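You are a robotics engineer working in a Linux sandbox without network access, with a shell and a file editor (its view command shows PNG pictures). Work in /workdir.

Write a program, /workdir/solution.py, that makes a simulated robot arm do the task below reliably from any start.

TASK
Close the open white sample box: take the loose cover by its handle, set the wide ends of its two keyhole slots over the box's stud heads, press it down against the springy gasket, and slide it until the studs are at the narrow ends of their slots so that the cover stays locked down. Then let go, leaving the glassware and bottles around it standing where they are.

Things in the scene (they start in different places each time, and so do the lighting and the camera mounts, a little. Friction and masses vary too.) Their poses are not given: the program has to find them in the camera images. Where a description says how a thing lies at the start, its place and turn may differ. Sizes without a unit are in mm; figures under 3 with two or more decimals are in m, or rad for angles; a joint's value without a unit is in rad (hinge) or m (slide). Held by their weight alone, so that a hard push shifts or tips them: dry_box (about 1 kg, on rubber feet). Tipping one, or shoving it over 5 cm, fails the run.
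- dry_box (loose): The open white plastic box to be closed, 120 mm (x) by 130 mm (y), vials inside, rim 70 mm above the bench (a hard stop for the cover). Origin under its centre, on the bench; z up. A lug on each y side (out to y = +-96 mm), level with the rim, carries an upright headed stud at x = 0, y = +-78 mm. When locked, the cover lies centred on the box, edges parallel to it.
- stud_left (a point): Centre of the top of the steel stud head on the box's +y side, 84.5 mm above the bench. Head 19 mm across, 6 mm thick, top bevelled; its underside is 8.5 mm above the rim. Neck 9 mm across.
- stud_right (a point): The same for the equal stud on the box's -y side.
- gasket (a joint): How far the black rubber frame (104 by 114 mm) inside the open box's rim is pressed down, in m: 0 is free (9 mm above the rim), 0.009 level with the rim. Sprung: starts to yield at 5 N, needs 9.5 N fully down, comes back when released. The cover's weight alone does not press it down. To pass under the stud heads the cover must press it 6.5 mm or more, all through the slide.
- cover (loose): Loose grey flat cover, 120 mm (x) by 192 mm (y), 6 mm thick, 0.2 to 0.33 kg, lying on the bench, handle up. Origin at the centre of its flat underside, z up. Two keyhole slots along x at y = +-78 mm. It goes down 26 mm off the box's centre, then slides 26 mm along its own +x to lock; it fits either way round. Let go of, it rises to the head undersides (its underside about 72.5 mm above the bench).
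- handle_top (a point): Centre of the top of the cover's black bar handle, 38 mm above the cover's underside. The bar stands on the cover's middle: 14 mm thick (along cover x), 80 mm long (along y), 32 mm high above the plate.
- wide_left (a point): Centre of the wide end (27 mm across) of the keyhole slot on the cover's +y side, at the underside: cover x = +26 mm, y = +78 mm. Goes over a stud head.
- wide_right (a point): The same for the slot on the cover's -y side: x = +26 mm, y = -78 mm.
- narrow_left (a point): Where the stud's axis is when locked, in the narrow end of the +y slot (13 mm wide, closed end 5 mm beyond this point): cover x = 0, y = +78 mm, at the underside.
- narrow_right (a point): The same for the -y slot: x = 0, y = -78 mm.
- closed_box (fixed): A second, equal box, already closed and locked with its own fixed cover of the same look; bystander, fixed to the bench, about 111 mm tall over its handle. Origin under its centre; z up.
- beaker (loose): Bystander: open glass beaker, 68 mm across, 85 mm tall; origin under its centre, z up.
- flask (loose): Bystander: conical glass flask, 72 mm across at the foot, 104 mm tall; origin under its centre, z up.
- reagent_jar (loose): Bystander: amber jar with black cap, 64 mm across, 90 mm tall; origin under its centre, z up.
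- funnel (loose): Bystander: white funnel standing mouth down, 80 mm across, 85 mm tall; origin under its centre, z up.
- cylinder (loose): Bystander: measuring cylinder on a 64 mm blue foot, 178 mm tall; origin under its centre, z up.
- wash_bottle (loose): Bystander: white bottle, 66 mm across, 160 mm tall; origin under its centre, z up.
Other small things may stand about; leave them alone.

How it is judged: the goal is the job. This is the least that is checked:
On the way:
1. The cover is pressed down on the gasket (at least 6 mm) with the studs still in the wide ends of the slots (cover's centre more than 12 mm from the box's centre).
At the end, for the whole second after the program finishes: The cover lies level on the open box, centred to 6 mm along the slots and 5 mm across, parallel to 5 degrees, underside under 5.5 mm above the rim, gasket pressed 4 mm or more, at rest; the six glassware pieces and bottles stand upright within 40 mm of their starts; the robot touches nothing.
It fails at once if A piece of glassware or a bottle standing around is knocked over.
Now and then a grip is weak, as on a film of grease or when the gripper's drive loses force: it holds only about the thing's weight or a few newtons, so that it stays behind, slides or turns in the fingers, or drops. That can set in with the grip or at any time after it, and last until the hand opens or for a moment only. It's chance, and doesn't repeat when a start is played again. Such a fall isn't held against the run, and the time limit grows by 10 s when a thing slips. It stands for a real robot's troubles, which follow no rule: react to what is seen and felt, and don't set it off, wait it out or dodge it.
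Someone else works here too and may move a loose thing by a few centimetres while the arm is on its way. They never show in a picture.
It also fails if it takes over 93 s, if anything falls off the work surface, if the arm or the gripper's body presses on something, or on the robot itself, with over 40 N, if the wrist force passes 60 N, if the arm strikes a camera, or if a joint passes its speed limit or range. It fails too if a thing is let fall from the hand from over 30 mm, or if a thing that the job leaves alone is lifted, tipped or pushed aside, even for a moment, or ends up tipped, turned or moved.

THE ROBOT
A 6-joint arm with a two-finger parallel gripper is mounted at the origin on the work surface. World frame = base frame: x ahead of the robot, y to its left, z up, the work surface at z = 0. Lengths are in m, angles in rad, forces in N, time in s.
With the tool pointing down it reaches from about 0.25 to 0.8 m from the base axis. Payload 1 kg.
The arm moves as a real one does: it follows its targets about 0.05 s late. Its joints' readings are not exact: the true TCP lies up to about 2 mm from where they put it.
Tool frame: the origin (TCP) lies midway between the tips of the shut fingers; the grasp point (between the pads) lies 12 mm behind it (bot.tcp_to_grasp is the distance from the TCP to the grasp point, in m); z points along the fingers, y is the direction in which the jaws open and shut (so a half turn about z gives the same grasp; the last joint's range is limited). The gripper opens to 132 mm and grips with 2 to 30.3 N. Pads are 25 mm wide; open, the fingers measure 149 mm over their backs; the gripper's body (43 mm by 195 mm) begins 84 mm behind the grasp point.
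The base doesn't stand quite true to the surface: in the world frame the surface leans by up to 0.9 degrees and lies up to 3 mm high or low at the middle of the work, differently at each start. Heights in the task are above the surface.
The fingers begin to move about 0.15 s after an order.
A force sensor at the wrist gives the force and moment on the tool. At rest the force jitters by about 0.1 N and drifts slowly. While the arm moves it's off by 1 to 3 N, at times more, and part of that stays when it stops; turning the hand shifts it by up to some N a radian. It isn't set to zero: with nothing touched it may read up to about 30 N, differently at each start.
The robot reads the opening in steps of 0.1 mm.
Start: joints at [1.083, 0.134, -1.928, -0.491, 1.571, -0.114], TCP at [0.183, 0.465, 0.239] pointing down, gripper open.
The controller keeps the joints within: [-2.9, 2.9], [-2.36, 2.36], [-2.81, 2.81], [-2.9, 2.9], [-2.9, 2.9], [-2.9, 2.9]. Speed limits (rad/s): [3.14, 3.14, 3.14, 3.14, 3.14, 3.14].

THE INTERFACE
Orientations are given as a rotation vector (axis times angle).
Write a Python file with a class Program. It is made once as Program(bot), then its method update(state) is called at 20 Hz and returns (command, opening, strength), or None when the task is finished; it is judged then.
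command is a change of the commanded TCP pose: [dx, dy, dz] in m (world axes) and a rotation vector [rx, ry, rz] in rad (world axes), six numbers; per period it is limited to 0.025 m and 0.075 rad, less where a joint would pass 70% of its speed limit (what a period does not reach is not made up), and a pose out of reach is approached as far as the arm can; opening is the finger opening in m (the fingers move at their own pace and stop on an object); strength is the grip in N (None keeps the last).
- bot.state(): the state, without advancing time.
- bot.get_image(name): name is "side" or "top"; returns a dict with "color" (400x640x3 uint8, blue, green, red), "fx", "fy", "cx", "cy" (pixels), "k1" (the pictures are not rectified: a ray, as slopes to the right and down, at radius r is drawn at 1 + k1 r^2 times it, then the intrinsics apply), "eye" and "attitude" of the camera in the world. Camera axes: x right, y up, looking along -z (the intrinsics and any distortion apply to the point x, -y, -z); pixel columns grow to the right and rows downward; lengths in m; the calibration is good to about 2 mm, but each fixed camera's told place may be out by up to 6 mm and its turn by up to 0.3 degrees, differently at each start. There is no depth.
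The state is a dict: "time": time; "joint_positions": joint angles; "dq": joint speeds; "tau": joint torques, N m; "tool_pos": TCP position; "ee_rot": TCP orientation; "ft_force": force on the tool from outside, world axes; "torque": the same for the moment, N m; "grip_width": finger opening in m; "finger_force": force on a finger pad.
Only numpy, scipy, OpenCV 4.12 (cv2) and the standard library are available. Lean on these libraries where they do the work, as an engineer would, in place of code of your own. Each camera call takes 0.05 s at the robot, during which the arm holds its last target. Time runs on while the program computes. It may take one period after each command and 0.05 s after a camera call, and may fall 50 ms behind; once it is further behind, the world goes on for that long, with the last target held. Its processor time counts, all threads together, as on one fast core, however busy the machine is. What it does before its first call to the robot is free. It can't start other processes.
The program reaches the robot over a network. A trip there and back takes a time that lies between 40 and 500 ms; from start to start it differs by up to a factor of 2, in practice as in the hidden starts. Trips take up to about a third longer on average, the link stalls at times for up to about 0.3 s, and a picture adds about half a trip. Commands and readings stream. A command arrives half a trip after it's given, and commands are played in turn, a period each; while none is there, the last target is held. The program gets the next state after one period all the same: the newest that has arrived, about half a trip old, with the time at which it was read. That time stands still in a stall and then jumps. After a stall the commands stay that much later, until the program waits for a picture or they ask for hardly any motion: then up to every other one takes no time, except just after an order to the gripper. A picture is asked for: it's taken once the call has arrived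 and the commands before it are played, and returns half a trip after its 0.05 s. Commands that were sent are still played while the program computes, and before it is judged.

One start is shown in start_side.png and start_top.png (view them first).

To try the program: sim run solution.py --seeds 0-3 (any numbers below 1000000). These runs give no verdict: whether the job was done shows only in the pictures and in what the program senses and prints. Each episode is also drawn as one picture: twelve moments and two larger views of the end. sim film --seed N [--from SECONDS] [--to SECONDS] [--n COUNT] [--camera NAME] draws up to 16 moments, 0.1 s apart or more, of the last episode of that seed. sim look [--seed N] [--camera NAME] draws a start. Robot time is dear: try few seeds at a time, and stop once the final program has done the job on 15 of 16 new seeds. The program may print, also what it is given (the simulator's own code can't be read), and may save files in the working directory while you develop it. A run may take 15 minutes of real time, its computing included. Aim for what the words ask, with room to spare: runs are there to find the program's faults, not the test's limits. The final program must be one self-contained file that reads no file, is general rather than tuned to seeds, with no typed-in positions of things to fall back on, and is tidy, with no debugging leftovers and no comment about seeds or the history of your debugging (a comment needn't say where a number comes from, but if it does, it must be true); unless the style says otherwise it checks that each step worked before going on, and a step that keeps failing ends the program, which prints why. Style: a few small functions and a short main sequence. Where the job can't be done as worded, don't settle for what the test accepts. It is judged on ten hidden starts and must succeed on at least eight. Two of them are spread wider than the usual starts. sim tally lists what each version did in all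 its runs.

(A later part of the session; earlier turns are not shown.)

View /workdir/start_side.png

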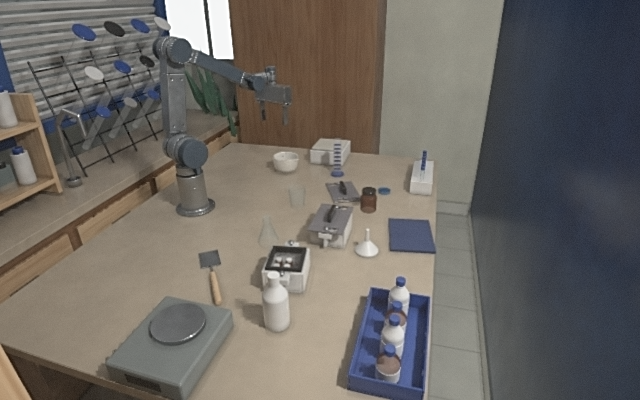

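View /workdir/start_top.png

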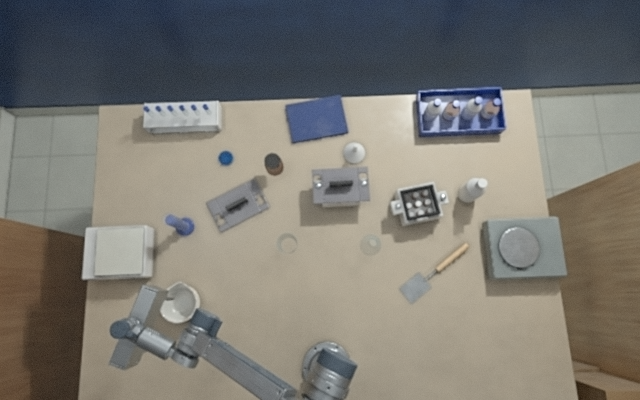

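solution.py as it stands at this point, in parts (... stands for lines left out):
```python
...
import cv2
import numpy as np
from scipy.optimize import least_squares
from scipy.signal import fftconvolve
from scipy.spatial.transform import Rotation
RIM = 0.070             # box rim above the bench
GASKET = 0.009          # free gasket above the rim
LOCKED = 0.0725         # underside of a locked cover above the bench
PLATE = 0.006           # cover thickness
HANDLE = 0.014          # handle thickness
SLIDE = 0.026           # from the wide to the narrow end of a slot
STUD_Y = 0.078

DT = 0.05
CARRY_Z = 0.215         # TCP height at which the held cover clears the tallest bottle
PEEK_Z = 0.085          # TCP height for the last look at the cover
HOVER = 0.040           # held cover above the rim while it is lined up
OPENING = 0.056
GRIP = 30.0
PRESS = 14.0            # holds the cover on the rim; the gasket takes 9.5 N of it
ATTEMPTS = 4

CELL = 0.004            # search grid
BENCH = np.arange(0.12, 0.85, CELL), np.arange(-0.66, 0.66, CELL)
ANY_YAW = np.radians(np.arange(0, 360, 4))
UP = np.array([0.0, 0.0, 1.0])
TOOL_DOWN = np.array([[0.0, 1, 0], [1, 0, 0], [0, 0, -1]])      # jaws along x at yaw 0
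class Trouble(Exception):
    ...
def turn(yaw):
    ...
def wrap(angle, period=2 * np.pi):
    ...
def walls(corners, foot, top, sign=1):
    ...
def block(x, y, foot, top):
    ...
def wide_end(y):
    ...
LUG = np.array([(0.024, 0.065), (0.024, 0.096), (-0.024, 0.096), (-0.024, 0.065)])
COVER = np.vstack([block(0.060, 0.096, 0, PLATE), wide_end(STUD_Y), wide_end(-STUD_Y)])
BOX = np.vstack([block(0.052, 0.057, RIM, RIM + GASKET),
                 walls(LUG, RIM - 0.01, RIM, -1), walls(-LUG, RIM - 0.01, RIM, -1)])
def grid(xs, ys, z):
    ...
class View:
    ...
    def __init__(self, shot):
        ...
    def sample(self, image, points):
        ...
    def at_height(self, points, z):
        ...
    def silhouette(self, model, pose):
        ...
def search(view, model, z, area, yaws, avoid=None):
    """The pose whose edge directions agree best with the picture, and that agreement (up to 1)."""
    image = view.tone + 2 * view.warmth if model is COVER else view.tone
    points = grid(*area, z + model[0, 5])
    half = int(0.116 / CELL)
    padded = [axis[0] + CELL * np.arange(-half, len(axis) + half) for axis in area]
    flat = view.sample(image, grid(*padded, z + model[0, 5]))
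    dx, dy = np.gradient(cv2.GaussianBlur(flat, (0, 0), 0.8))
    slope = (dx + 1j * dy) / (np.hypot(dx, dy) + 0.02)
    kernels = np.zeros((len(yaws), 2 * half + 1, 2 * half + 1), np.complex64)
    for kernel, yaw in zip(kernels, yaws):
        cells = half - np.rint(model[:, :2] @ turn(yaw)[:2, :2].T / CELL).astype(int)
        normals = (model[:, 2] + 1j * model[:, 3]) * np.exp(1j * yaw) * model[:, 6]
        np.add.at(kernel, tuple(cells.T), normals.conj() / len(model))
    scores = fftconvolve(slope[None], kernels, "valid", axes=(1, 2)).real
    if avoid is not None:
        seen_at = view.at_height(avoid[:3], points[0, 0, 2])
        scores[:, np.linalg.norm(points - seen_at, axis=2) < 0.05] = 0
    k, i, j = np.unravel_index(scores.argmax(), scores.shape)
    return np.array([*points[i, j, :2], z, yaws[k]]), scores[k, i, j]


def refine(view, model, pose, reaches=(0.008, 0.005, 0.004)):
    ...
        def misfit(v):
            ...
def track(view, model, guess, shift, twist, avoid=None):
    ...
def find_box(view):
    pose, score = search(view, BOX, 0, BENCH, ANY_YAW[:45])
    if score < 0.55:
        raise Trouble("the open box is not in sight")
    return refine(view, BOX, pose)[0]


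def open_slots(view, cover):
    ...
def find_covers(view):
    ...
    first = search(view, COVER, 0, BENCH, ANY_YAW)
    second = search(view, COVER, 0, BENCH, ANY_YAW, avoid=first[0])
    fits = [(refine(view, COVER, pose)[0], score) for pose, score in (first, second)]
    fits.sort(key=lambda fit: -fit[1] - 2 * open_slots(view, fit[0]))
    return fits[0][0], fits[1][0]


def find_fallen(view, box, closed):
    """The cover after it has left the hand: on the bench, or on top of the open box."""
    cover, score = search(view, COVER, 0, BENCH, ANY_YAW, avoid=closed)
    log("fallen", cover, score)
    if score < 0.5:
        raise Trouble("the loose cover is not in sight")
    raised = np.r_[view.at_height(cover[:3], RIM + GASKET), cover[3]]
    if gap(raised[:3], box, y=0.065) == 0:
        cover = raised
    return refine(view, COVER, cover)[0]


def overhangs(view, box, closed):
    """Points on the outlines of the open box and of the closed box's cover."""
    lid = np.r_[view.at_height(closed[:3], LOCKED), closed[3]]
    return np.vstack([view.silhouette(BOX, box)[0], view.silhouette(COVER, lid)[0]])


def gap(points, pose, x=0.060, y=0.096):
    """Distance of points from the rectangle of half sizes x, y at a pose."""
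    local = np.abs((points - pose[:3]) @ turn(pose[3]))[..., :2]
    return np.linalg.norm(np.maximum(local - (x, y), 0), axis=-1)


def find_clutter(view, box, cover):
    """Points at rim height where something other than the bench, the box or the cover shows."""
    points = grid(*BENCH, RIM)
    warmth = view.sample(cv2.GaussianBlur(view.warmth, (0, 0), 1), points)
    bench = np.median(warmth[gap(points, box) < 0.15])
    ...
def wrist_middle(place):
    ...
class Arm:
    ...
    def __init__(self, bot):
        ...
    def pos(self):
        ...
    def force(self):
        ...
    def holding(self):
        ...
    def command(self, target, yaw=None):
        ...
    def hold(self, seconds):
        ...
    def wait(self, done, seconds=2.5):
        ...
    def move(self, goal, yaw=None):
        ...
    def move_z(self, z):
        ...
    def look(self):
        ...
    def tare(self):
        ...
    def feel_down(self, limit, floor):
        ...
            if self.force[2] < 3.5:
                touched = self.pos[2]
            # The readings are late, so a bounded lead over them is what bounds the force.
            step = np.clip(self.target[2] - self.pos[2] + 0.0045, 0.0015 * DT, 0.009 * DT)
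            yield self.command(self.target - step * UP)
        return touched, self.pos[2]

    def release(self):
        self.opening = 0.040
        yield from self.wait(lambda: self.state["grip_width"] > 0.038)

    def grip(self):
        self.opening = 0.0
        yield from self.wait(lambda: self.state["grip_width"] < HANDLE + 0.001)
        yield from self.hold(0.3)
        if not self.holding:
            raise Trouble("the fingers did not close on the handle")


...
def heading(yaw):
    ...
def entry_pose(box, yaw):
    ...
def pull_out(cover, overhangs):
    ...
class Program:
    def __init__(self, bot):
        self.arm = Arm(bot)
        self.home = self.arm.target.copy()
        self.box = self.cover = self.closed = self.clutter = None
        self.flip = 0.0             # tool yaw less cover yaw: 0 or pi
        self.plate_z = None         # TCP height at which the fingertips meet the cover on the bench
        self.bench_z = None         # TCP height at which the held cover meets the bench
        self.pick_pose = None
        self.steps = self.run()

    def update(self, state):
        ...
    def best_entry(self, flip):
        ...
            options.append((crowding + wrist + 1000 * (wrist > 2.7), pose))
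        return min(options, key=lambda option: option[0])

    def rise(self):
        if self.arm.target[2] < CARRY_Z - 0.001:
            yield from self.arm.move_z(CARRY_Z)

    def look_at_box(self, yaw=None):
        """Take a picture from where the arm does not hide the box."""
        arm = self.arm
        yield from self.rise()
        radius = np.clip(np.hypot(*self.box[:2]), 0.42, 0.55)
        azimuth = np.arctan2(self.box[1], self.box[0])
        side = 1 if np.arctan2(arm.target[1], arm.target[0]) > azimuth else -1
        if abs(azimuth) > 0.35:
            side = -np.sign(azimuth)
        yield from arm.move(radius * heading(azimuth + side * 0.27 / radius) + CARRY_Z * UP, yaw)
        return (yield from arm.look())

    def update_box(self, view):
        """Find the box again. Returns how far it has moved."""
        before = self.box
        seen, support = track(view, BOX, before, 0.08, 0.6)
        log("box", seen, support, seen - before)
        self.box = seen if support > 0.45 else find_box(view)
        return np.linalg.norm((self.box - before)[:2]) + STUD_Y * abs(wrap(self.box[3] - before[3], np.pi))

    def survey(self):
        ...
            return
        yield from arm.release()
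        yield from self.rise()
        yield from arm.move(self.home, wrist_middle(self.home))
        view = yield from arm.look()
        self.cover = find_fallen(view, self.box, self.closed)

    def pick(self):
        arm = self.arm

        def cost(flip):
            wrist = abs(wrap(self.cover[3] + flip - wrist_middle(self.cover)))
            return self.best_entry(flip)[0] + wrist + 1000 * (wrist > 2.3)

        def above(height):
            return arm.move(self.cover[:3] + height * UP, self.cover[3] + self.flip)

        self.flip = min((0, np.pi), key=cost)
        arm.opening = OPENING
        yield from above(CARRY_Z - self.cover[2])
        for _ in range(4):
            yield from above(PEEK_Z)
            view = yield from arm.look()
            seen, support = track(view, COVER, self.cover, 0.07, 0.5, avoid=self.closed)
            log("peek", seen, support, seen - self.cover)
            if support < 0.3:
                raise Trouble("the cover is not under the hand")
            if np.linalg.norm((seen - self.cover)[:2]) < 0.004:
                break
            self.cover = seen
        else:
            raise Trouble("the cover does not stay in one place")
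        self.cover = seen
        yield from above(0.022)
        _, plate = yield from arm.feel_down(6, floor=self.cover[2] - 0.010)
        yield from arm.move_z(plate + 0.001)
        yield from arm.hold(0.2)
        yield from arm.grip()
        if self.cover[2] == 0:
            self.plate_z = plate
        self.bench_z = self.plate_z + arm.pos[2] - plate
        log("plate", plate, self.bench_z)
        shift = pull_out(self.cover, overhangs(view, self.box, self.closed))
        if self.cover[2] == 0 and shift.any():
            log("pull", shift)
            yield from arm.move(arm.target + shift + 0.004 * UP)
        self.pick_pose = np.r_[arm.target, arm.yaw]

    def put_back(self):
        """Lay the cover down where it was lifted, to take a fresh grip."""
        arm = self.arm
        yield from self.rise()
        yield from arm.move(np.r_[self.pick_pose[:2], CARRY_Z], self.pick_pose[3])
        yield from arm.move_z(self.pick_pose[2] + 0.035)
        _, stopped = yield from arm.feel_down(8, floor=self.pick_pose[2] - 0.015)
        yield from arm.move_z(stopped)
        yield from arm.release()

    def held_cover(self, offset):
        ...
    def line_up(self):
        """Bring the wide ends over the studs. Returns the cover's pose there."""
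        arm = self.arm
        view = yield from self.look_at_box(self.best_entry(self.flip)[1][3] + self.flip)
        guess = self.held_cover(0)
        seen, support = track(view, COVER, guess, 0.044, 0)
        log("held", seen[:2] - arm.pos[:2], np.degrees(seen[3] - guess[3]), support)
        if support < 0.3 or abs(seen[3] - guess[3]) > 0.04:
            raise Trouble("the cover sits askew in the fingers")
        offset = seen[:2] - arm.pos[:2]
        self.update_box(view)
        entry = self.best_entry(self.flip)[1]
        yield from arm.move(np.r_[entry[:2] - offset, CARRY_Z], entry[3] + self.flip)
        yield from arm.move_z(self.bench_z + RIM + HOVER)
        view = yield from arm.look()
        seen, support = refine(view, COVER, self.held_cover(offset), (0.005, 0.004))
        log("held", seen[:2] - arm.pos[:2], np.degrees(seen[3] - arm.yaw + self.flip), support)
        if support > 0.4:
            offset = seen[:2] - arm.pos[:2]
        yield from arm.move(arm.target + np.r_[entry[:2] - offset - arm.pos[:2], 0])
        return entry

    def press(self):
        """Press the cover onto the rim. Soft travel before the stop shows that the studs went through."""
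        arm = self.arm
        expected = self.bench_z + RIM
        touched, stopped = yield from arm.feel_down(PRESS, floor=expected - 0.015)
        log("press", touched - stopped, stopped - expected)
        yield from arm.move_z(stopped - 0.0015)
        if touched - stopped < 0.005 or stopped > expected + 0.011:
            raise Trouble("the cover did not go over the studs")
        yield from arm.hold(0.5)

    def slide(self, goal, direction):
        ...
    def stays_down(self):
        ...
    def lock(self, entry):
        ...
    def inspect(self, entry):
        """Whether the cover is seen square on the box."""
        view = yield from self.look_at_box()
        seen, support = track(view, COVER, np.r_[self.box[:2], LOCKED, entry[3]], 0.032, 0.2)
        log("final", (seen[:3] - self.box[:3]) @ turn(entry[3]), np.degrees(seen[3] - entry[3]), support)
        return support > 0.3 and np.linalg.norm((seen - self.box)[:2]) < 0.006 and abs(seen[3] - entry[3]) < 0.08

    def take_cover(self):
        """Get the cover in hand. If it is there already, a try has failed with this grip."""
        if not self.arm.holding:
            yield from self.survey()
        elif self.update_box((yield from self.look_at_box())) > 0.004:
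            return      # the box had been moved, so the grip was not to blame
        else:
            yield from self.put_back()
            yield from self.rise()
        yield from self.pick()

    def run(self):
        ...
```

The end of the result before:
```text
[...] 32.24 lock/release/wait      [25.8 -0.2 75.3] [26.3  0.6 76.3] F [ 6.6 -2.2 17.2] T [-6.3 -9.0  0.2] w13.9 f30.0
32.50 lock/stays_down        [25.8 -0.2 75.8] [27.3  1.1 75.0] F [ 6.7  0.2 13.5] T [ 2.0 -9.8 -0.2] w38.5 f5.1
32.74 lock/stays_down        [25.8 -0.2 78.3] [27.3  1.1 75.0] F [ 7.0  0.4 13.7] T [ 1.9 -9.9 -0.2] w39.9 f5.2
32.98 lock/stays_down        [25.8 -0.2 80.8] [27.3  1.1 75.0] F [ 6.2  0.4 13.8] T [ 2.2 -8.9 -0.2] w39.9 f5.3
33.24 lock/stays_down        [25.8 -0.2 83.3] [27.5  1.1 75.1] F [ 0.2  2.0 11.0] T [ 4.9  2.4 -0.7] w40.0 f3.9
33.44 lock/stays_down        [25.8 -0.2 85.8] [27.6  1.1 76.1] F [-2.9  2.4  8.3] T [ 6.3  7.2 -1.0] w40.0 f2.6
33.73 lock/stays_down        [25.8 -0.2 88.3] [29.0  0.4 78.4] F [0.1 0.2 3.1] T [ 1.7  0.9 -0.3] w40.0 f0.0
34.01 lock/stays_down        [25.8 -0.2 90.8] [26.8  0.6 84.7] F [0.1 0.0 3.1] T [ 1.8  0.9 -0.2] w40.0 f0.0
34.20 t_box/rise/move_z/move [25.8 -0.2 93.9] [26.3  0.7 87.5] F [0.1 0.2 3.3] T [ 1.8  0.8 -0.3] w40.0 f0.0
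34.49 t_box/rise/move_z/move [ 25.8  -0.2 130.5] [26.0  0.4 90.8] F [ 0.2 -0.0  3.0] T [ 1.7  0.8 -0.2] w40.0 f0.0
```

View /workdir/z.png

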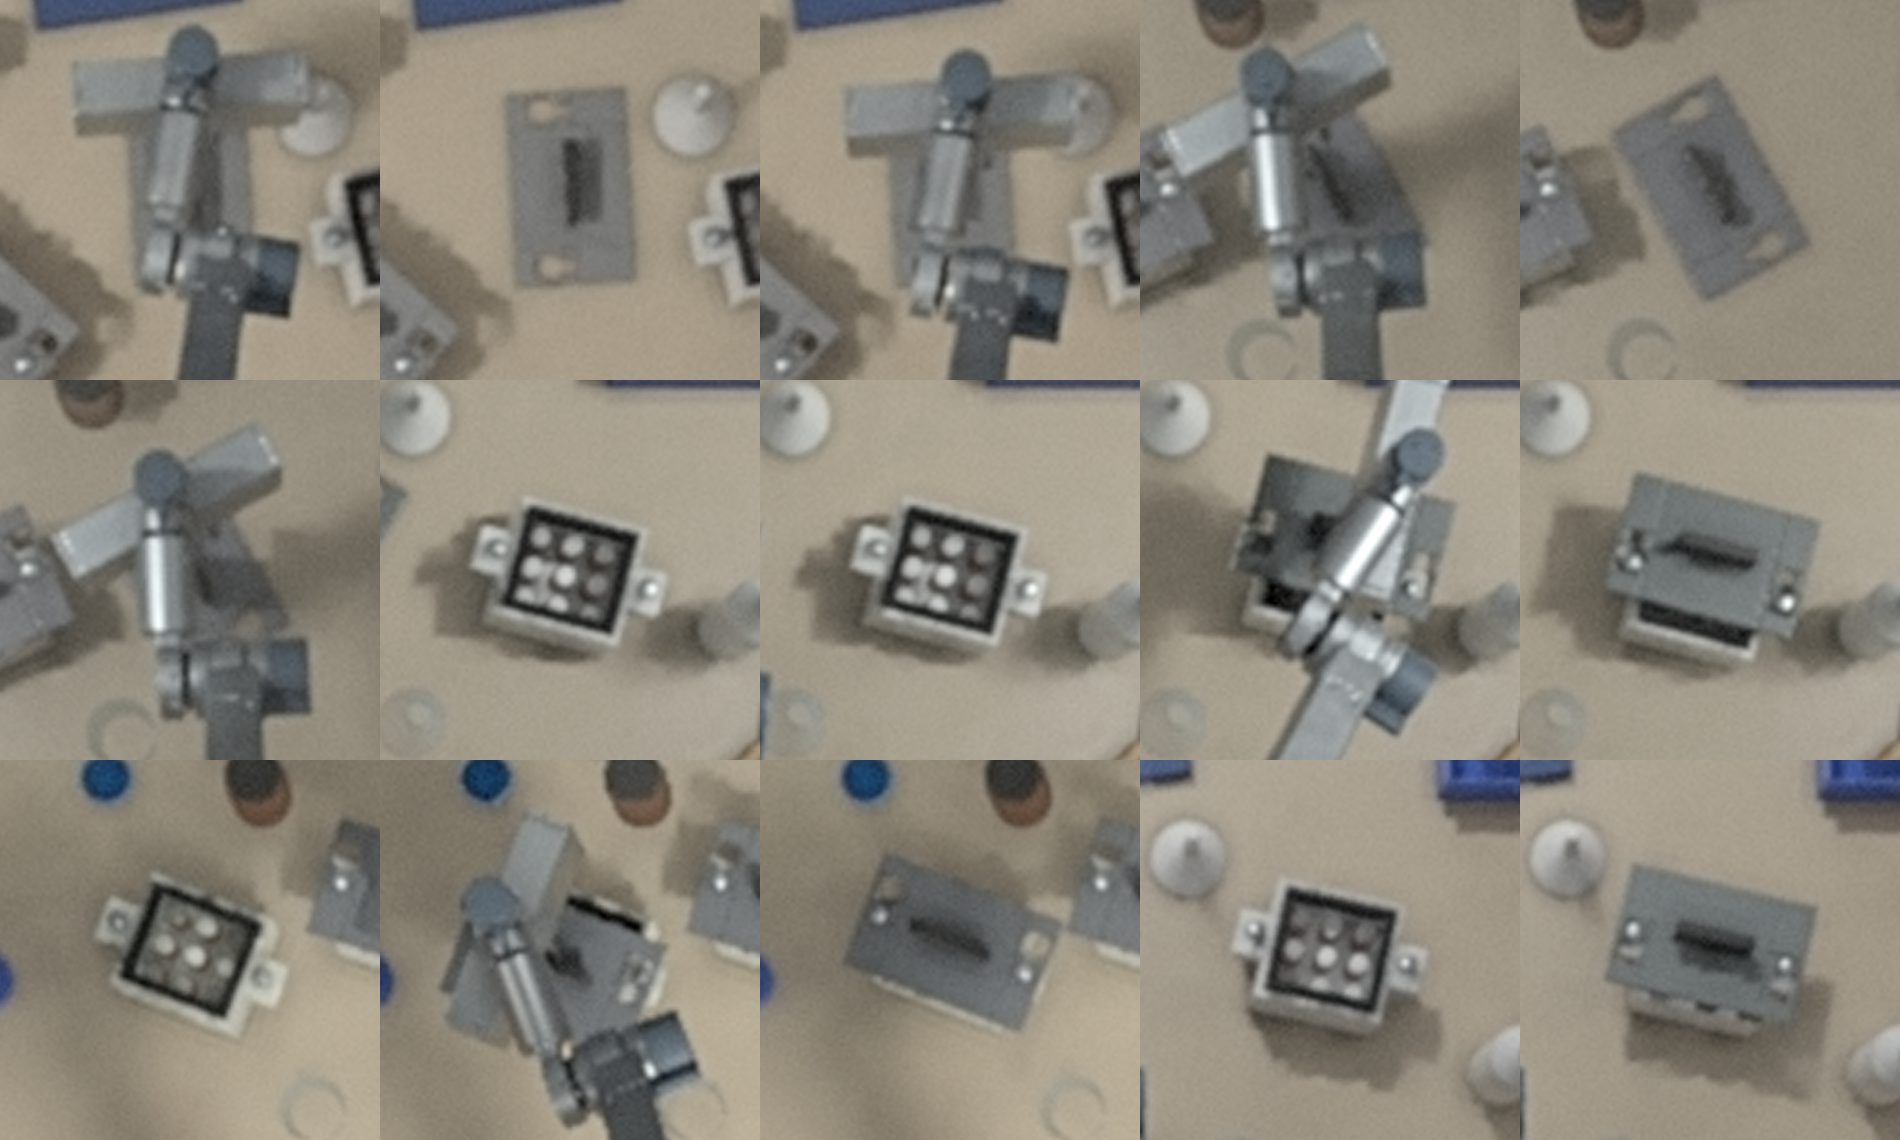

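```bash
cd /workdir; cat > t6.py <<'E'
import pickle,cv2,numpy as np,sys
import solution; solution.log=lambda *a:None
from solution import *
base=pickle.load(open('data/p0.pkl','rb'))['top'][0]
base=dict(base,eye=np.array([.25,-.01,1.52]),attitude=np.array([.158,-.149,-1.58]))
acc=[]
G=grid(np.arange(-.03,.06,.00025),np.arange(.048,.108,.00025),.003)
for s in range(0,72,2):
    v=View(dict(base,color=cv2.imread('looks/top_%d.png'%s)))
    c=find_covers(v)[0]
    for m in (1,-1):
        a=v.sample(v.tone,(G*[1,m,1])@turn(c[3]).T+c[:3]); acc.append((a-a.mean())/a.std())
a=cv2.normalize(np.mean(acc,0),None,0,255,cv2.NORM_MINMAX).astype(np.uint8)
T=[cv2.resize(cv2.cvtColor(a,8),(400,600))]
def tile(v,p):
    g=grid(np.arange(-.1,.1,.000666),np.arange(-.12,.12,.0005),.012)[:300]@turn(p[3]).T+p[:3]
    im=v.sample(v.shot['color'],g)
    for x in (0,.026):
        for y in(-.078,.078): cv2.circle(im,(int((y+.12)/.0005),int((x+.1)/.000666)),1,(0,0,255),-1)
    return im
for f,i in (('a337',4),('21ec',4),('4b96',4)):
    tr,sh=pickle.load(open('data/%s.pkl'%f,'rb'))
    v0=View(sh[0][0]);b=find_box(v0);k=find_covers(v0)[1];v=View(sh[i][0])
    c=track(v,COVER,np.r_[b[:2],.075,b[3]],.04,np.pi)[0]
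    print(f,(c[:3]-b[:3])@turn(c[3]),np.degrees(wrap(c[3]-b[3],np.pi)))
    k=track(v0,COVER,np.r_[v0.at_height(k[:3],LOCKED),k[3]],.01,np.pi)[0]
    T.append(np.vstack([tile(v,c),tile(v0,k)]))
cv2.imwrite('z.png',np.hstack(T))
for f,t in (('fa61',6.0),('5a9e',5.2),('1034',4.2),('b1dd',5.8),('35f4',4.9)):
    tr,sh=pickle.load(open('data/%s.pkl'%f,'rb')); c=find_covers(View(sh[0][0]))[0]
    st=min((x[4] for x in tr),key=lambda s:abs(s['time']-t)); print(f,st['time'],st['tool_pos']-c[:3])
E
python3 t6.py
```

View /workdir/z.png

```text
a337 [0.00163553 0.00762602 0.075     ] -7.880787289802067
21ec [0.00798729 0.00011317 0.075     ] -0.2271833815319272
4b96 [-0.00483536 -0.0010901   0.075     ] -0.8173294936439924
fa61 6.0167 [ 0.00260468 -0.00160805  0.19315948]
5a9e 5.1833 [ 0.00172384 -0.00048706  0.18806277]
1034 4.2 [-0.07632298  0.14252621  0.22261086]
b1dd 5.8083 [ 0.00308688 -0.00093611  0.19276051]
35f4 4.8917 [0.02346386 0.21511672 0.22128947]
```

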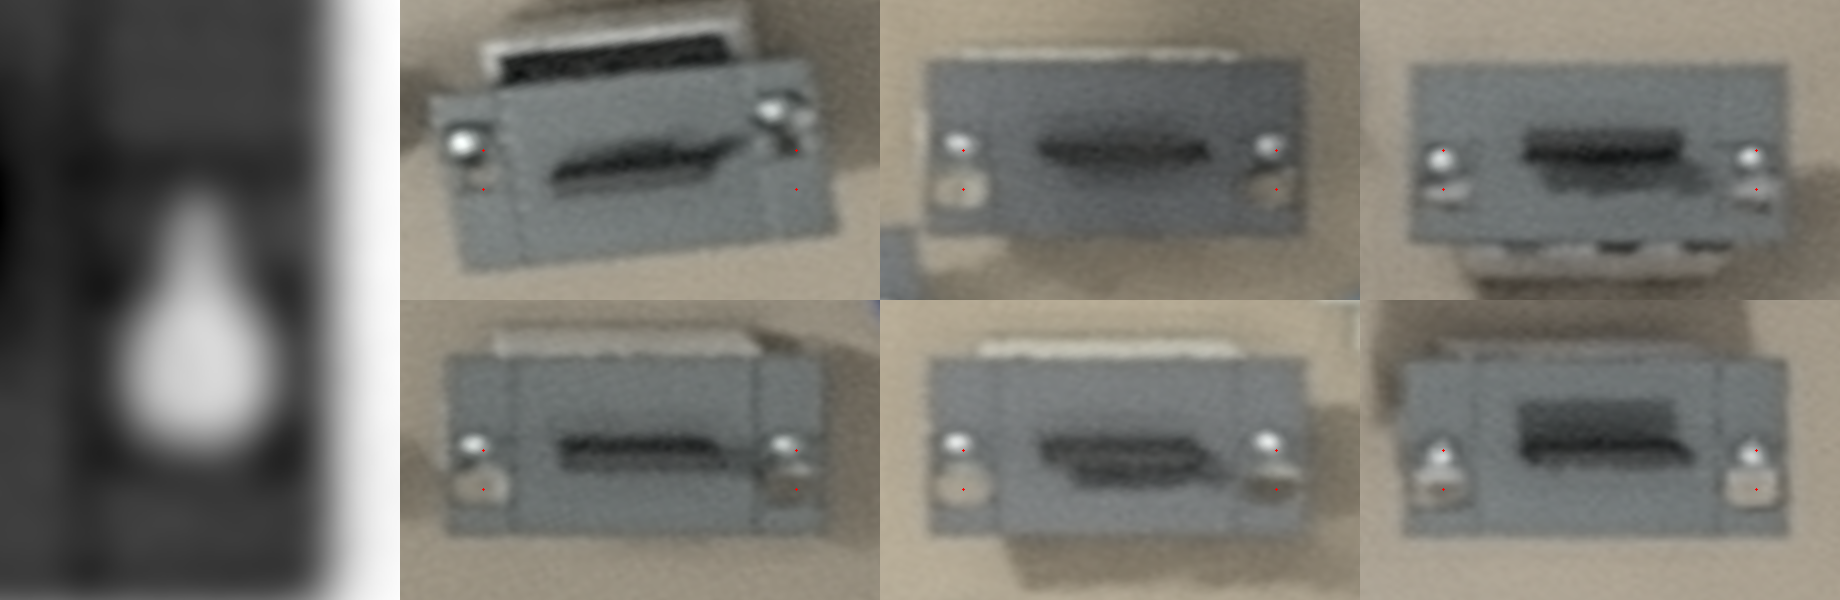

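```bash
cd /workdir; cat > pl.py <<'E'
import pickle,cv2,numpy as np,sys
from scipy.spatial.transform import Rotation as Ro
T=[]
for f in sys.argv[1:]:
    tr,sh=pickle.load(open('data/%s.pkl'%f,'rb'))
    idx=[i for i,x in enumerate(tr) if 'slide' in x[0]]
    pre=[x for x in tr[:idx[0]] if x[0].endswith('press/feel_down')][3]
    S=tr[idx[0]:idx[-1]+12]; p0=pre[4]['tool_pos']; y=S[0][2]
    d=np.array([np.cos(y),np.sin(y),0]); d*=np.sign((tr[idx[len(idx)//2]][1]-p0)@d); R=np.c_[d,np.cross([0,0,1],d),[0,0,1]]
    P=np.array([x[4]['tool_pos']-p0 for x in S])@R*1000; F=np.array([x[4]['ft_force']-x[3] for x in S])@R
    M=np.array([x[4]['torque']-pre[4]['torque'] for x in S])@R+np.cross([0,0,.21],F)
    A=np.degrees([(Ro.from_rotvec(x[4]['ee_rot'])*Ro.from_rotvec(pre[4]['ee_rot']).inv()).as_rotvec() for x in S])@R
    im=np.full((400,480,3),255,np.uint8)
    for g in range(-10,26,5): cv2.line(im,(0,280-g*11),(480,280-g*11),(220,220,220))
    for g in range(0,35,5): cv2.line(im,(30+g*13,0),(30+g*13,400),(220,220,220))
    for v,c in((-F[:,0],(0,0,255)),(F[:,2],(255,0,0)),(F[:,1],(0,160,0)),(P[:,1],(0,0,0)),(M[:,0]*10,(200,0,200)),(M[:,1]*10,(0,150,255)),(M[:,2]*10,(200,200,0))):
        cv2.polylines(im,[np.c_[30+P[:,0]*13,280-v*11].astype(np.int32)],False,c)
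    cv2.putText(im,f+' rot %s'%np.round(A[len(A)//2],2),(150,15),0,.5,(0,0,0));T.append(im)
while len(T)%4:T.append(T[0]*0)
cv2.imwrite('z.png',np.vstack([np.hstack(T[i:i+4]) for i in range(0,len(T),4)]))
E
python3 pl.py a337 21ec 4b96 fa61 7473 231e ad46 b1dd 35f4 46f0 e0ce 25e0
```

View /workdir/z.png

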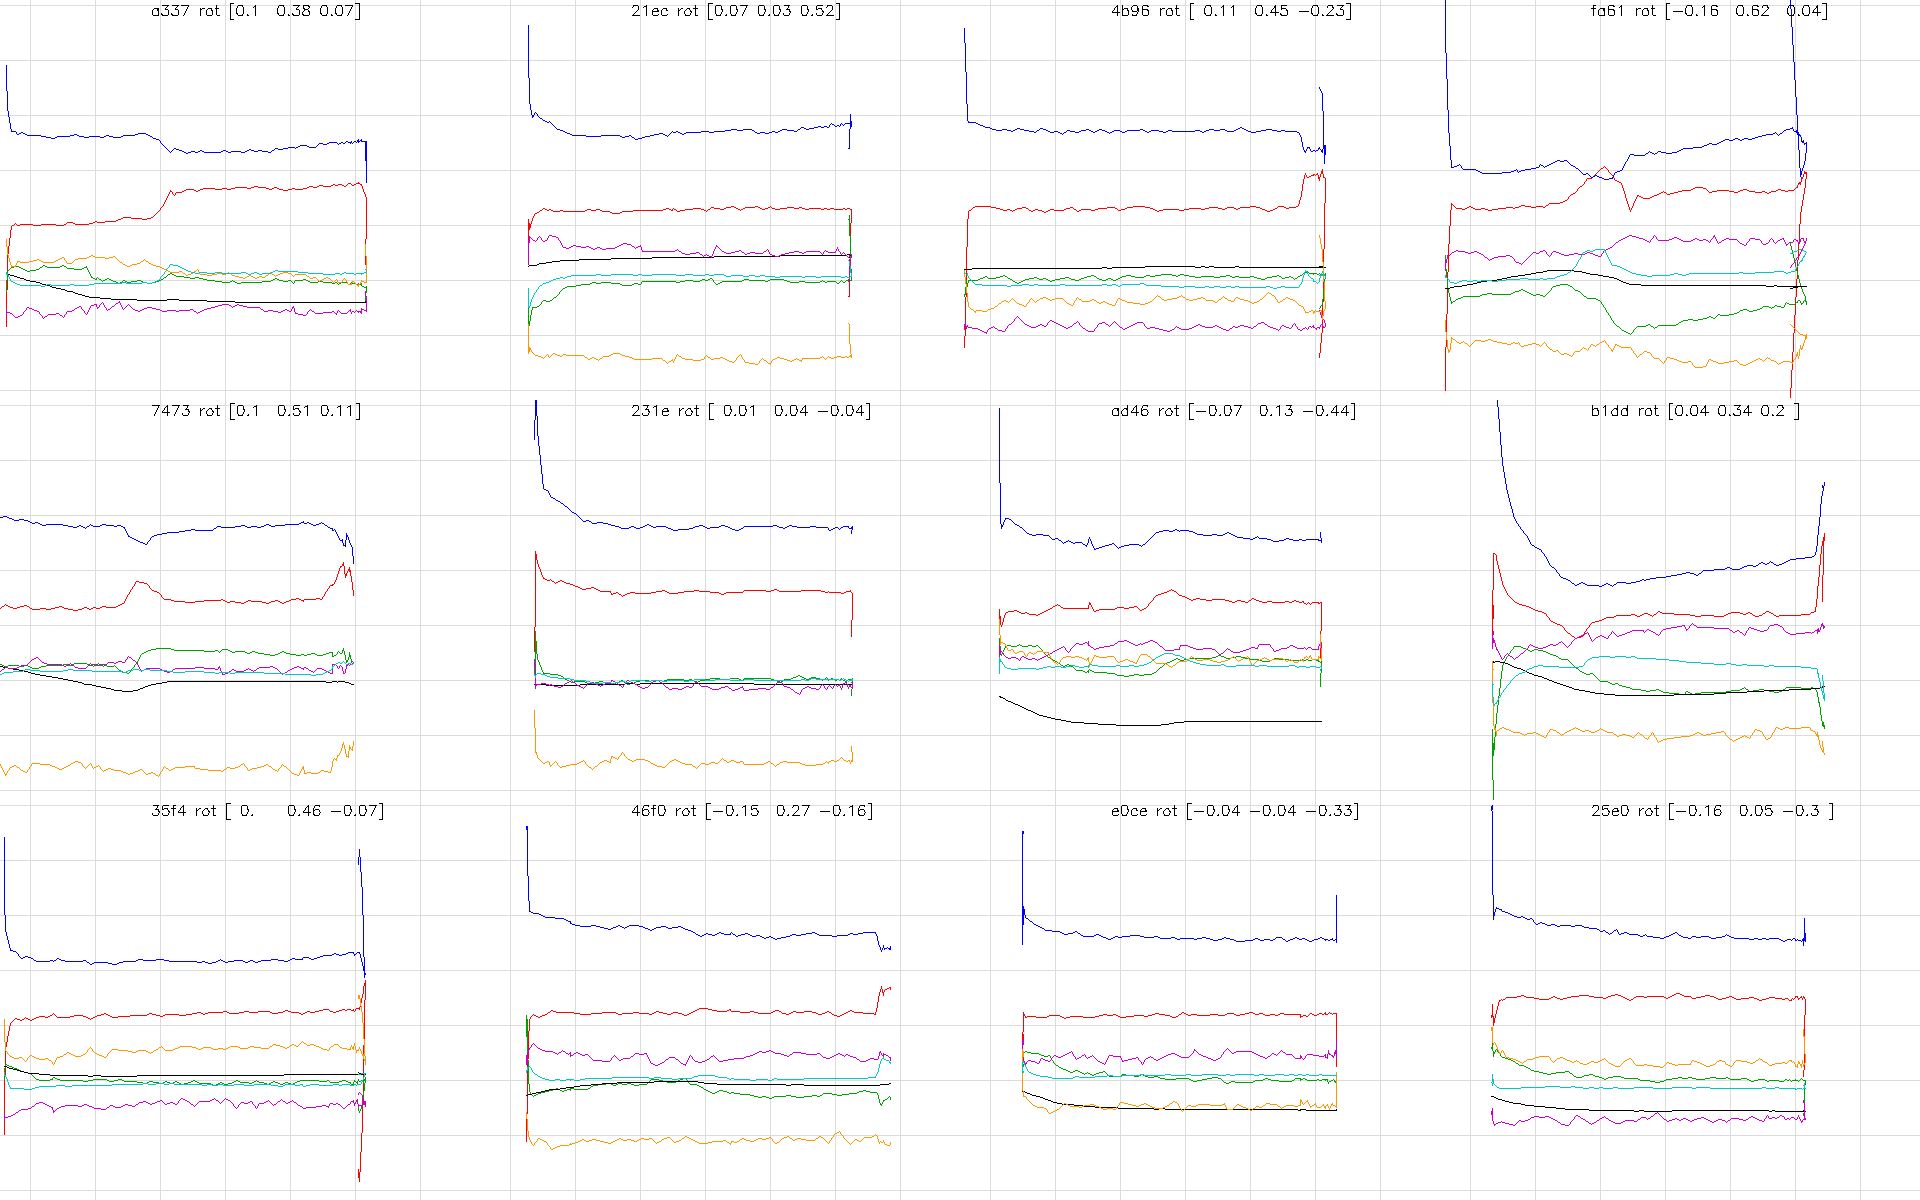

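```bash
cd /workdir; python3 - <<'E'
s=open('solution.py').read()
def between(a,b,new):
    global s
    i=s.index(a); j=s.index(b,i) if b else len(s)
    s=s[:i]+new+s[j:]
s=s.replace("PRESS = 14.0 ","PRESS = 15.0 ")
s=s.replace("    points = grid(*area, z + model[0, 5])\n","    points = grid(*area, z + model[0, 5])\n")
between("def find_fallen","def overhangs",'''def find_fallen(view, box, closed):
    """The cover after it has left the hand: on the bench, or on top of the open box."""
    span = CELL * np.arange(-15, 16)
    fits = [search(view, COVER, 0, BENCH, ANY_YAW, avoid=closed),
            search(view, COVER, RIM + GASKET, (box[0] + span, box[1] + span), ANY_YAW)]
    if gap(view.at_height(fits[0][0][:3], RIM), box, y=0.065) == 0:
        del fits[0]
    cover, score = max(fits, key=lambda fit: fit[1])
    log("fallen", cover, score, [f[1] for f in fits])
    if score < 0.55:
        raise Trouble("the cover is not seen lying flat anywhere")
    return refine(view, COVER, cover)[0]


def shortfall(view, cover):
    """How far a cover on the box still has to slide, going by the black gasket that shows ahead of it."""
    xs = np.arange(0.062, 0.090, 0.001)
    strip = grid(xs, np.linspace(-0.040, 0.040, 21), 0) @ turn(cover[3]).T + cover[:3]
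    tone = np.median(view.sample(view.tone, strip), axis=1)
    log("strip", tone[::2].round(2))
    return xs[np.gradient(tone).argmax()] - 0.052 if tone.min() < 0.38 and tone.max() > 0.6 else 0.0


''')
between("    def release(self)","    def grip(self)",'''    def release(self):
        """Open only a little: fingertips that rest on the plate would drag it along."""
        self.opening = HANDLE + 0.008
        yield from self.wait(lambda: self.state["grip_width"] > self.opening - 0.001)

''')
between("    def look_at_box","    def update_box",'''    def look_past(self, place, yaw=None):
        """Take a picture from where the arm does not hide a place."""
        arm = self.arm
        yield from self.rise()
        radius = np.clip(np.hypot(*place[:2]), 0.42, 0.55)
        azimuth = np.arctan2(place[1], place[0])
        side = 1 if np.arctan2(arm.target[1], arm.target[0]) > azimuth else -1
        if abs(azimuth) > 0.35:
            side = -np.sign(azimuth)
        goal = radius * heading(azimuth + side * 0.27 / radius) + CARRY_Z * UP
        if yaw is None:
            yaw = arm.yaw + wrist_middle(goal) - wrist_middle(arm.target)
        yield from arm.move(goal, yaw)
        return (yield from arm.look())

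''')
s=s.replace("self.look_at_box(self.best","self.look_past(self.box, self.best").replace("self.look_at_box()","self.look_past(self.box)")
between("    def pick(self)","    def put_back",'''    def reach(self, height):
        """Go over the cover and down to a height above it."""
        arm, yaw = self.arm, self.cover[3] + self.flip
        arm.opening = OPENING
        if arm.target[2] > CARRY_Z - 0.001:
            yield from arm.move(np.r_[self.cover[:2], CARRY_Z], yaw)
        yield from arm.move(self.cover[:3] + height * UP, yaw)

    def grasp(self):
        """Feel for the plate and grip the handle just above it. Returns the plate's TCP height."""
        arm = self.arm
        yield from self.reach(0.022 if self.cover[2] == 0 else 0.034)
        _, plate = yield from arm.feel_down(6, floor=self.cover[2] - 0.012)
        yield from arm.move_z(plate + 0.003)
        yield from arm.hold(0.2)
        yield from arm.grip()
        return plate

    def pick(self):
        arm = self.arm

        def cost(flip):
            wrist = abs(wrap(self.cover[3] + flip - wrist_middle(self.cover)))
            return self.best_entry(flip)[0] + wrist + 1000 * (wrist > 2.3)

        self.flip = min((0, np.pi), key=cost)
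        yield from self.reach(PEEK)
        view = yield from arm.look()
        seen, support = track(view, COVER, self.cover, 0.06, 0.3, avoid=self.closed)
        log("peek", seen, support, seen - self.cover)
        if support < 0.45 or np.linalg.norm((seen - self.cover)[:2]) > 0.003:      # moved, or hidden
            view = yield from self.look_past(self.cover)
            seen, support = track(view, COVER, self.cover, 0.08, 0.7, avoid=self.closed)
            log("clear", seen, support, seen - self.cover)
            if support < 0.4 or open_slots(view, seen) < 0 and seen[2] == 0:
                raise Trouble("the cover is no longer where it was")
            self.cover = seen
        plate = yield from self.grasp()
        if self.cover[2] == 0:
            self.plate_z = plate
        self.bench_z = self.plate_z + arm.pos[2] - plate
        log("plate", plate, self.bench_z)
        shift = pull_out(self.cover, overhangs(view, self.box, self.closed))
        if self.cover[2] == 0 and shift.any():
            log("pull", shift)
            yield from arm.move(arm.target + shift + 0.004 * UP)
        self.pick_pose = np.r_[arm.target, arm.yaw]

''')
s=s.replace("PEEK_Z = 0.085          # TCP height for the last look at the cover","PEEK = 0.085            # TCP above the cover for the last look at it")
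between("    def press(self)",None,'''    def press(self, give):
        """Press the cover onto the rim. The gasket's give shows that the studs are through the slots."""
        arm = self.arm
        expected = self.bench_z + RIM
        touched, stopped = yield from arm.feel_down(13, floor=expected - 0.015)
        log("press", touched - stopped, stopped - expected)
        yield from arm.move_z(stopped - 0.002)
        if touched - stopped < give or stopped > expected + 0.011:
            raise Trouble("the cover did not go over the studs")

    def slide(self, direction, distance):
        """Slide to the end of the slots while pressing down, then let go.

        A sideways wiggle at the slots' mouths keeps the studs from catching there and dragging the box.
        """
        arm = self.arm
        across = np.cross(UP, direction)
        end = arm.target + (distance + 0.002) * direction
        phase = 0.0
        for _ in range(round(12 / DT)):
            if not arm.holding:
                print("the grip has given way; gripping again")
                yield from arm.move(arm.target - ((arm.target - arm.pos) @ direction) * direction)
                yield from arm.release()
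                yield from arm.grip()
            left = (end - arm.pos) @ direction
            if left < 0.001 or -arm.force @ direction > 30:
                break
            wiggle = 0.0
            if phase > 0 or 0.013 < left < 0.027:
                wiggle = WIGGLE * (np.sin(2 * np.pi * (phase + 1) / 16) - np.sin(2 * np.pi * phase / 16))
                phase = (phase + 1) % 16
            speed = (np.clip(0.9 * left, 0.002, 0.005) * direction
                     + 0.00015 * np.clip(arm.force[2] - PRESS, -8, 4) * UP)
            yield arm.command(arm.target + speed * DT + wiggle * across)
        log("left", left)
        yield from arm.move(arm.pos + 0.003 * UP)
        yield from arm.hold(0.2)
        yield from arm.release()

    def inspect(self):
        """Find the cover on the box. Returns how far it is from locked."""
        yaw = self.arm.yaw - self.flip
        guess = np.r_[self.arm.pos[:2] + self.offset, LOCKED, yaw]
        view = yield from self.look_past(self.box)
        self.cover, support = track(view, COVER, guess, 0.032, 0.2)
        log("final", (self.cover[:3] - self.box[:3]) @ turn(yaw), np.degrees(self.cover[3] - yaw), support)
        if support < 0.3:
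            raise Stuck("the cover was let go on the box, but is not seen there")
        return shortfall(view, self.cover)

    def take_cover(self):
        """Get the cover in hand. If it is there already, a try has failed with this grip."""
        if not self.arm.holding:
            yield from self.survey()
        elif self.update_box((yield from self.look_past(self.box))) > 0.004:
            return      # the box had been moved, so the grip was not to blame
        else:
            yield from self.put_back()
            yield from self.rise()
        yield from self.pick()

    def seat(self):
        """Get the cover over the studs and down on the rim."""
        for _ in range(ATTEMPTS):
            try:
                yield from self.take_cover()
                yield from self.line_up()
                yield from self.press(give=0.005)
                return
            except Trouble as why:
                log(f"try failed: {why}")
        raise Trouble(f"the cover was not on the box after {ATTEMPTS} tries")

    def lock(self):
        """Slide the seated cover home, taking hold of it again if it is seen to have stopped short."""
        distance = SLIDE
        for _ in range(ATTEMPTS):
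            yield from self.slide(heading(self.arm.yaw - self.flip), distance)
            distance = yield from self.inspect()
            if distance == 0:
                return
            print(f"the cover stopped {1000 * distance:.0f} mm short")
            self.cover[:2] -= self.offset
            yield from self.grasp()
            yield from self.press(give=0)
        raise Trouble(f"the cover was not locked after {ATTEMPTS} tries")

    def run(self):
        try:
            yield from self.seat()
            yield from self.lock()
            print("the box is closed and locked")
        except Trouble as why:
            print(f"stopping: {why}")
''')
s=s.replace("raise Stuck","raise Trouble").replace("ATTEMPTS = 4","WIGGLE = 0.004          # commanded to each side; the arm's give takes up about half\nATTEMPTS = 4")
s=s.replace('''entry[:2] - offset - arm.pos[:2], 0])
        return entry
''','''entry[:2] - offset - arm.pos[:2], 0])
        self.offset = offset
''').replace("Bring the wide ends over the studs. Returns the cover's pose there.","Bring the wide ends over the studs.")
s=s.replace("        self.pick_pose = None\n","        self.offset = None          # the held cover, as seen, less the TCP\n        self.pick_pose = None\n")
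open('solution.py','w').write(s)
E
cat solution.py dev.py > run.py; sim run run.py --seeds 7-13 | grep -v drawn
```

```text
seed 7: ran (41.68 s, 1.57 s of it while the program computed)
  peaks (forces smoothed over 0.04 s; joint_speed as a share of its limit): {'wrist_N': 24.67, 'joint_speed': 0.48}
  printed:
    data/4b96.pkl
    5.8 peek [0.5175 0.1026 0.     5.8277] 0.5495 [ 0.      0.0003  0.     -0.0055]
    11.1 plate 0.0085 0.012
    16.5 held [-0.0016 -0.0028] 0.6723 0.7418
    16.5 box [ 0.604  -0.2493  0.      2.9244] 0.85 [-0.0001 -0.0001  0.      0.0032]
    21.7 held [0.0017 0.0008] 0.0336 0.6538
    29.5 press 0.0093 -0.0038
    36.0 left 0.001
    40.2 final [-0.0001  0.      0.0725] 0.2837 0.7747
    40.2 strip [0.87 0.96 1.02 1.04 1.05 1.06 1.06 1.07 1.07 1.07 1.08 1.09 1.09 1.09]
    the box is closed and locked
seed 8: ran (70.81 s, 2.14 s of it while the program computed)
  peaks (forces smoothed over 0.04 s; joint_speed as a share of its limit): {'wrist_N': 27.39, 'joint_speed': 0.44}; upsets: ['cover was moved 16 mm at 6.6 s']
  printed:
    data/fa61.pkl
    7.5 peek [ 0.4659 -0.2824  0.      6.1641] 0.5385 [ 0.0083  0.0132  0.     -0.0109]
    10.4 clear [ 0.4662 -0.2826  0.      6.1672] 0.7253 [ 0.0087  0.0129  0.     -0.0078]
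    18.1 plate 0.0062 0.0101
    24.1 try failed: the cover slipped out of the fingers
    27.8 fallen [ 0.464  -0.28    0.      6.1436] 0.8253 [0.8253 0.533 ]
    33.4 peek [ 0.4673 -0.2829  0.      6.1779] 0.6264 [ 0.0014 -0.0004  0.      0.018 ]
    39.7 plate 0.0062 0.0102
    45.8 held [ 0.0013 -0.0033] 0.0726 0.6648
    45.8 box [0.4301 0.2612 0.     0.2253] 0.8875 [-0.     -0.0001  0.      0.001 ]
    48.6 held [ 0.0019 -0.0017] -0.0006 0.511
    56.9 press 0.0093 -0.0004
    65.0 left 0.0009
    69.3 final [0.0023 0.0011 0.0725] -0.5359 0.6429
    69.3 strip [1.04 1.11 1.1  1.03 0.96 0.92 0.93 0.96 0.98 0.99 1.   1.01 1.03 1.03]
    the box is closed and locked
seed 9: ran (42.34 s, 1.67 s of it while the program computed)
  peaks (forces smoothed over 0.04 s; joint_speed as a share of its limit): {'wrist_N': 20.29, 'joint_speed': 0.44}; upsets: ['cover was moved 22 mm at 5.9 s']
  printed:
    data/5a9e.pkl
    6.8 peek [ 0.6704 -0.0497  0.      1.8016] 0.2527 [0.0255 0.0003 0.     0.1722]
    9.6 clear [ 0.626  -0.0601  0.      1.6297] 0.7637 [-0.0189 -0.0101  0.      0.0003]
    17.0 plate 0.0042 0.0076
    20.5 held [0.0054 0.0054] -0.5048 0.5549
    20.5 box [ 0.577  -0.2694  0.      0.2212] 0.7438 [-0.      0.0002  0.     -0.0007]
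    23.3 held [0.0047 0.0061] -0.1173 0.4615
    29.7 press 0.0095 0.0023
    36.8 left 0.001
    40.9 final [ 0.003  -0.0018  0.0725] 0.0019 0.7857
    40.9 strip [0.69 0.74 0.77 0.78 0.79 0.77 0.77 0.78 0.79 0.79 0.79 0.79 0.79 0.79]
    the box is closed and locked
seed 10: ran (47.93 s, 1.63 s of it while the program computed)
  peaks (forces smoothed over 0.04 s; joint_speed as a share of its limit): {'wrist_N': 21.48, 'joint_speed': 0.46}
  printed:
    data/7473.pkl
    7.1 peek [ 0.5708 -0.1131  0.      4.6232] 0.2802 [-0.0028 -0.0063  0.     -0.1021]
    10.2 clear [ 0.574  -0.1067  0.      4.7274] 0.7088 [0.0004 0.     0.     0.0021]
    18.1 plate 0.0063 0.0098
    22.4 held [-0.0005 -0.0029] -1.0128 0.7527
    22.4 box [ 0.6208 -0.3036  0.      2.8567] 0.8062 [-0.0003  0.0003  0.     -0.003 ]
    25.5 held [-0.0015 -0.0017] -0.4733 0.5659
    34.6 press 0.0097 -0.002
    42.0 left 0.0009
    46.4 final [ 0.0031 -0.0016  0.0725] -0.4367 0.7637
    46.4 strip [0.91 0.97 1.   0.99 0.98 0.96 0.9  0.84 0.79 0.77 0.79 0.83 0.85 0.86]
    the box is closed and locked
seed 11: ran (45.63 s, 0.89 s of it while the program computed)
  peaks (forces smoothed over 0.04 s; joint_speed as a share of its limit): {'wrist_N': 23.15, 'joint_speed': 0.36}
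  printed:
    data/21ec.pkl
    8.3 peek [ 0.4816 -0.3885  0.      1.6465] 0.6099 [0.     0.     0.     0.0015]
    14.1 plate 0.0046 0.0087
    21.1 held [-0.0102 -0.0066] 0.2057 0.6484
    21.1 box [0.5243 0.233  0.     2.7753] 0.8312 [-0.0004 -0.0002  0.      0.0024]
    23.9 held [-0.0106 -0.0061] -0.0402 0.4231
    32.6 press 0.0134 -0.0068
    40.2 left 0.0009
    44.2 final [0.0007 0.0016 0.0725] -0.0818 0.7967
    44.2 strip [0.62 0.64 0.67 0.67 0.67 0.68 0.69 0.7  0.7  0.7  0.71 0.72 0.73 0.74]
    the box is closed and locked
seed 12: ran (36.27 s, 0.8 s of it while the program computed)
  peaks (forces smoothed over 0.04 s; joint_speed as a share of its limit): {'wrist_N': 18.1, 'joint_speed': 0.44}
  printed:
    data/a337.pkl
    5.8 peek [ 0.6209 -0.0597  0.      4.1532] 0.4725 [-0.0001 -0.0014  0.      0.0077]
    10.9 plate 0.0081 0.0115
    14.3 held [0.0001 0.    ] -0.2875 0.8187
    14.3 box [ 0.5742 -0.3149  0.      2.8821] 0.8375 [ 0.0003 -0.      0.      0.0042]
    17.1 held [-0.0009  0.0002] -0.2452 0.5385
    23.6 press 0.0094 0.0021
    30.8 left 0.001
    34.8 final [ 0.002  -0.0027  0.0725] -0.3302 0.6154
    34.8 strip [0.77 0.79 0.79 0.78 0.76 0.72 0.64 0.57 0.53 0.56 0.59 0.62 0.65 0.67]
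    the box is closed and locked
seed 13: ran (43.07 s, 1.45 s of it while the program computed)
  peaks (forces smoothed over 0.04 s; joint_speed as a share of its limit): {'wrist_N': 26.38, 'joint_speed': 0.45}; upsets: ['cover was moved 32 mm at 4.1 s']
  printed:
    data/1034.pkl
    5.9 peek [0.6177 0.0784 0.     4.9013] 0.2912 [ 0.0157 -0.0318  0.     -0.3166]
    9.0 clear [0.5846 0.0836 0.     5.2244] 0.7418 [-0.0173 -0.0267  0.      0.0065]
    17.0 plate 0.0059 0.0099
    19.9 held [ 0.0035 -0.0025] -0.2893 0.7857
    19.9 box [ 0.5155 -0.2484  0.      2.9414] 0.8438 [ 0.0001  0.0002  0.     -0.0085]
    22.8 held [ 0.004 -0.004] -0.2457 0.5989
    30.7 press 0.0091 -0.0002
    37.4 left 0.001
    41.5 final [ 0.0015 -0.0013  0.0725] -0.1471 0.8242
    41.5 strip [0.68 0.73 0.75 0.75 0.75 0.76 0.77 0.77 0.78 0.79 0.79 0.79 0.79 0.8 ]
    the box is closed and locked
7 run
```

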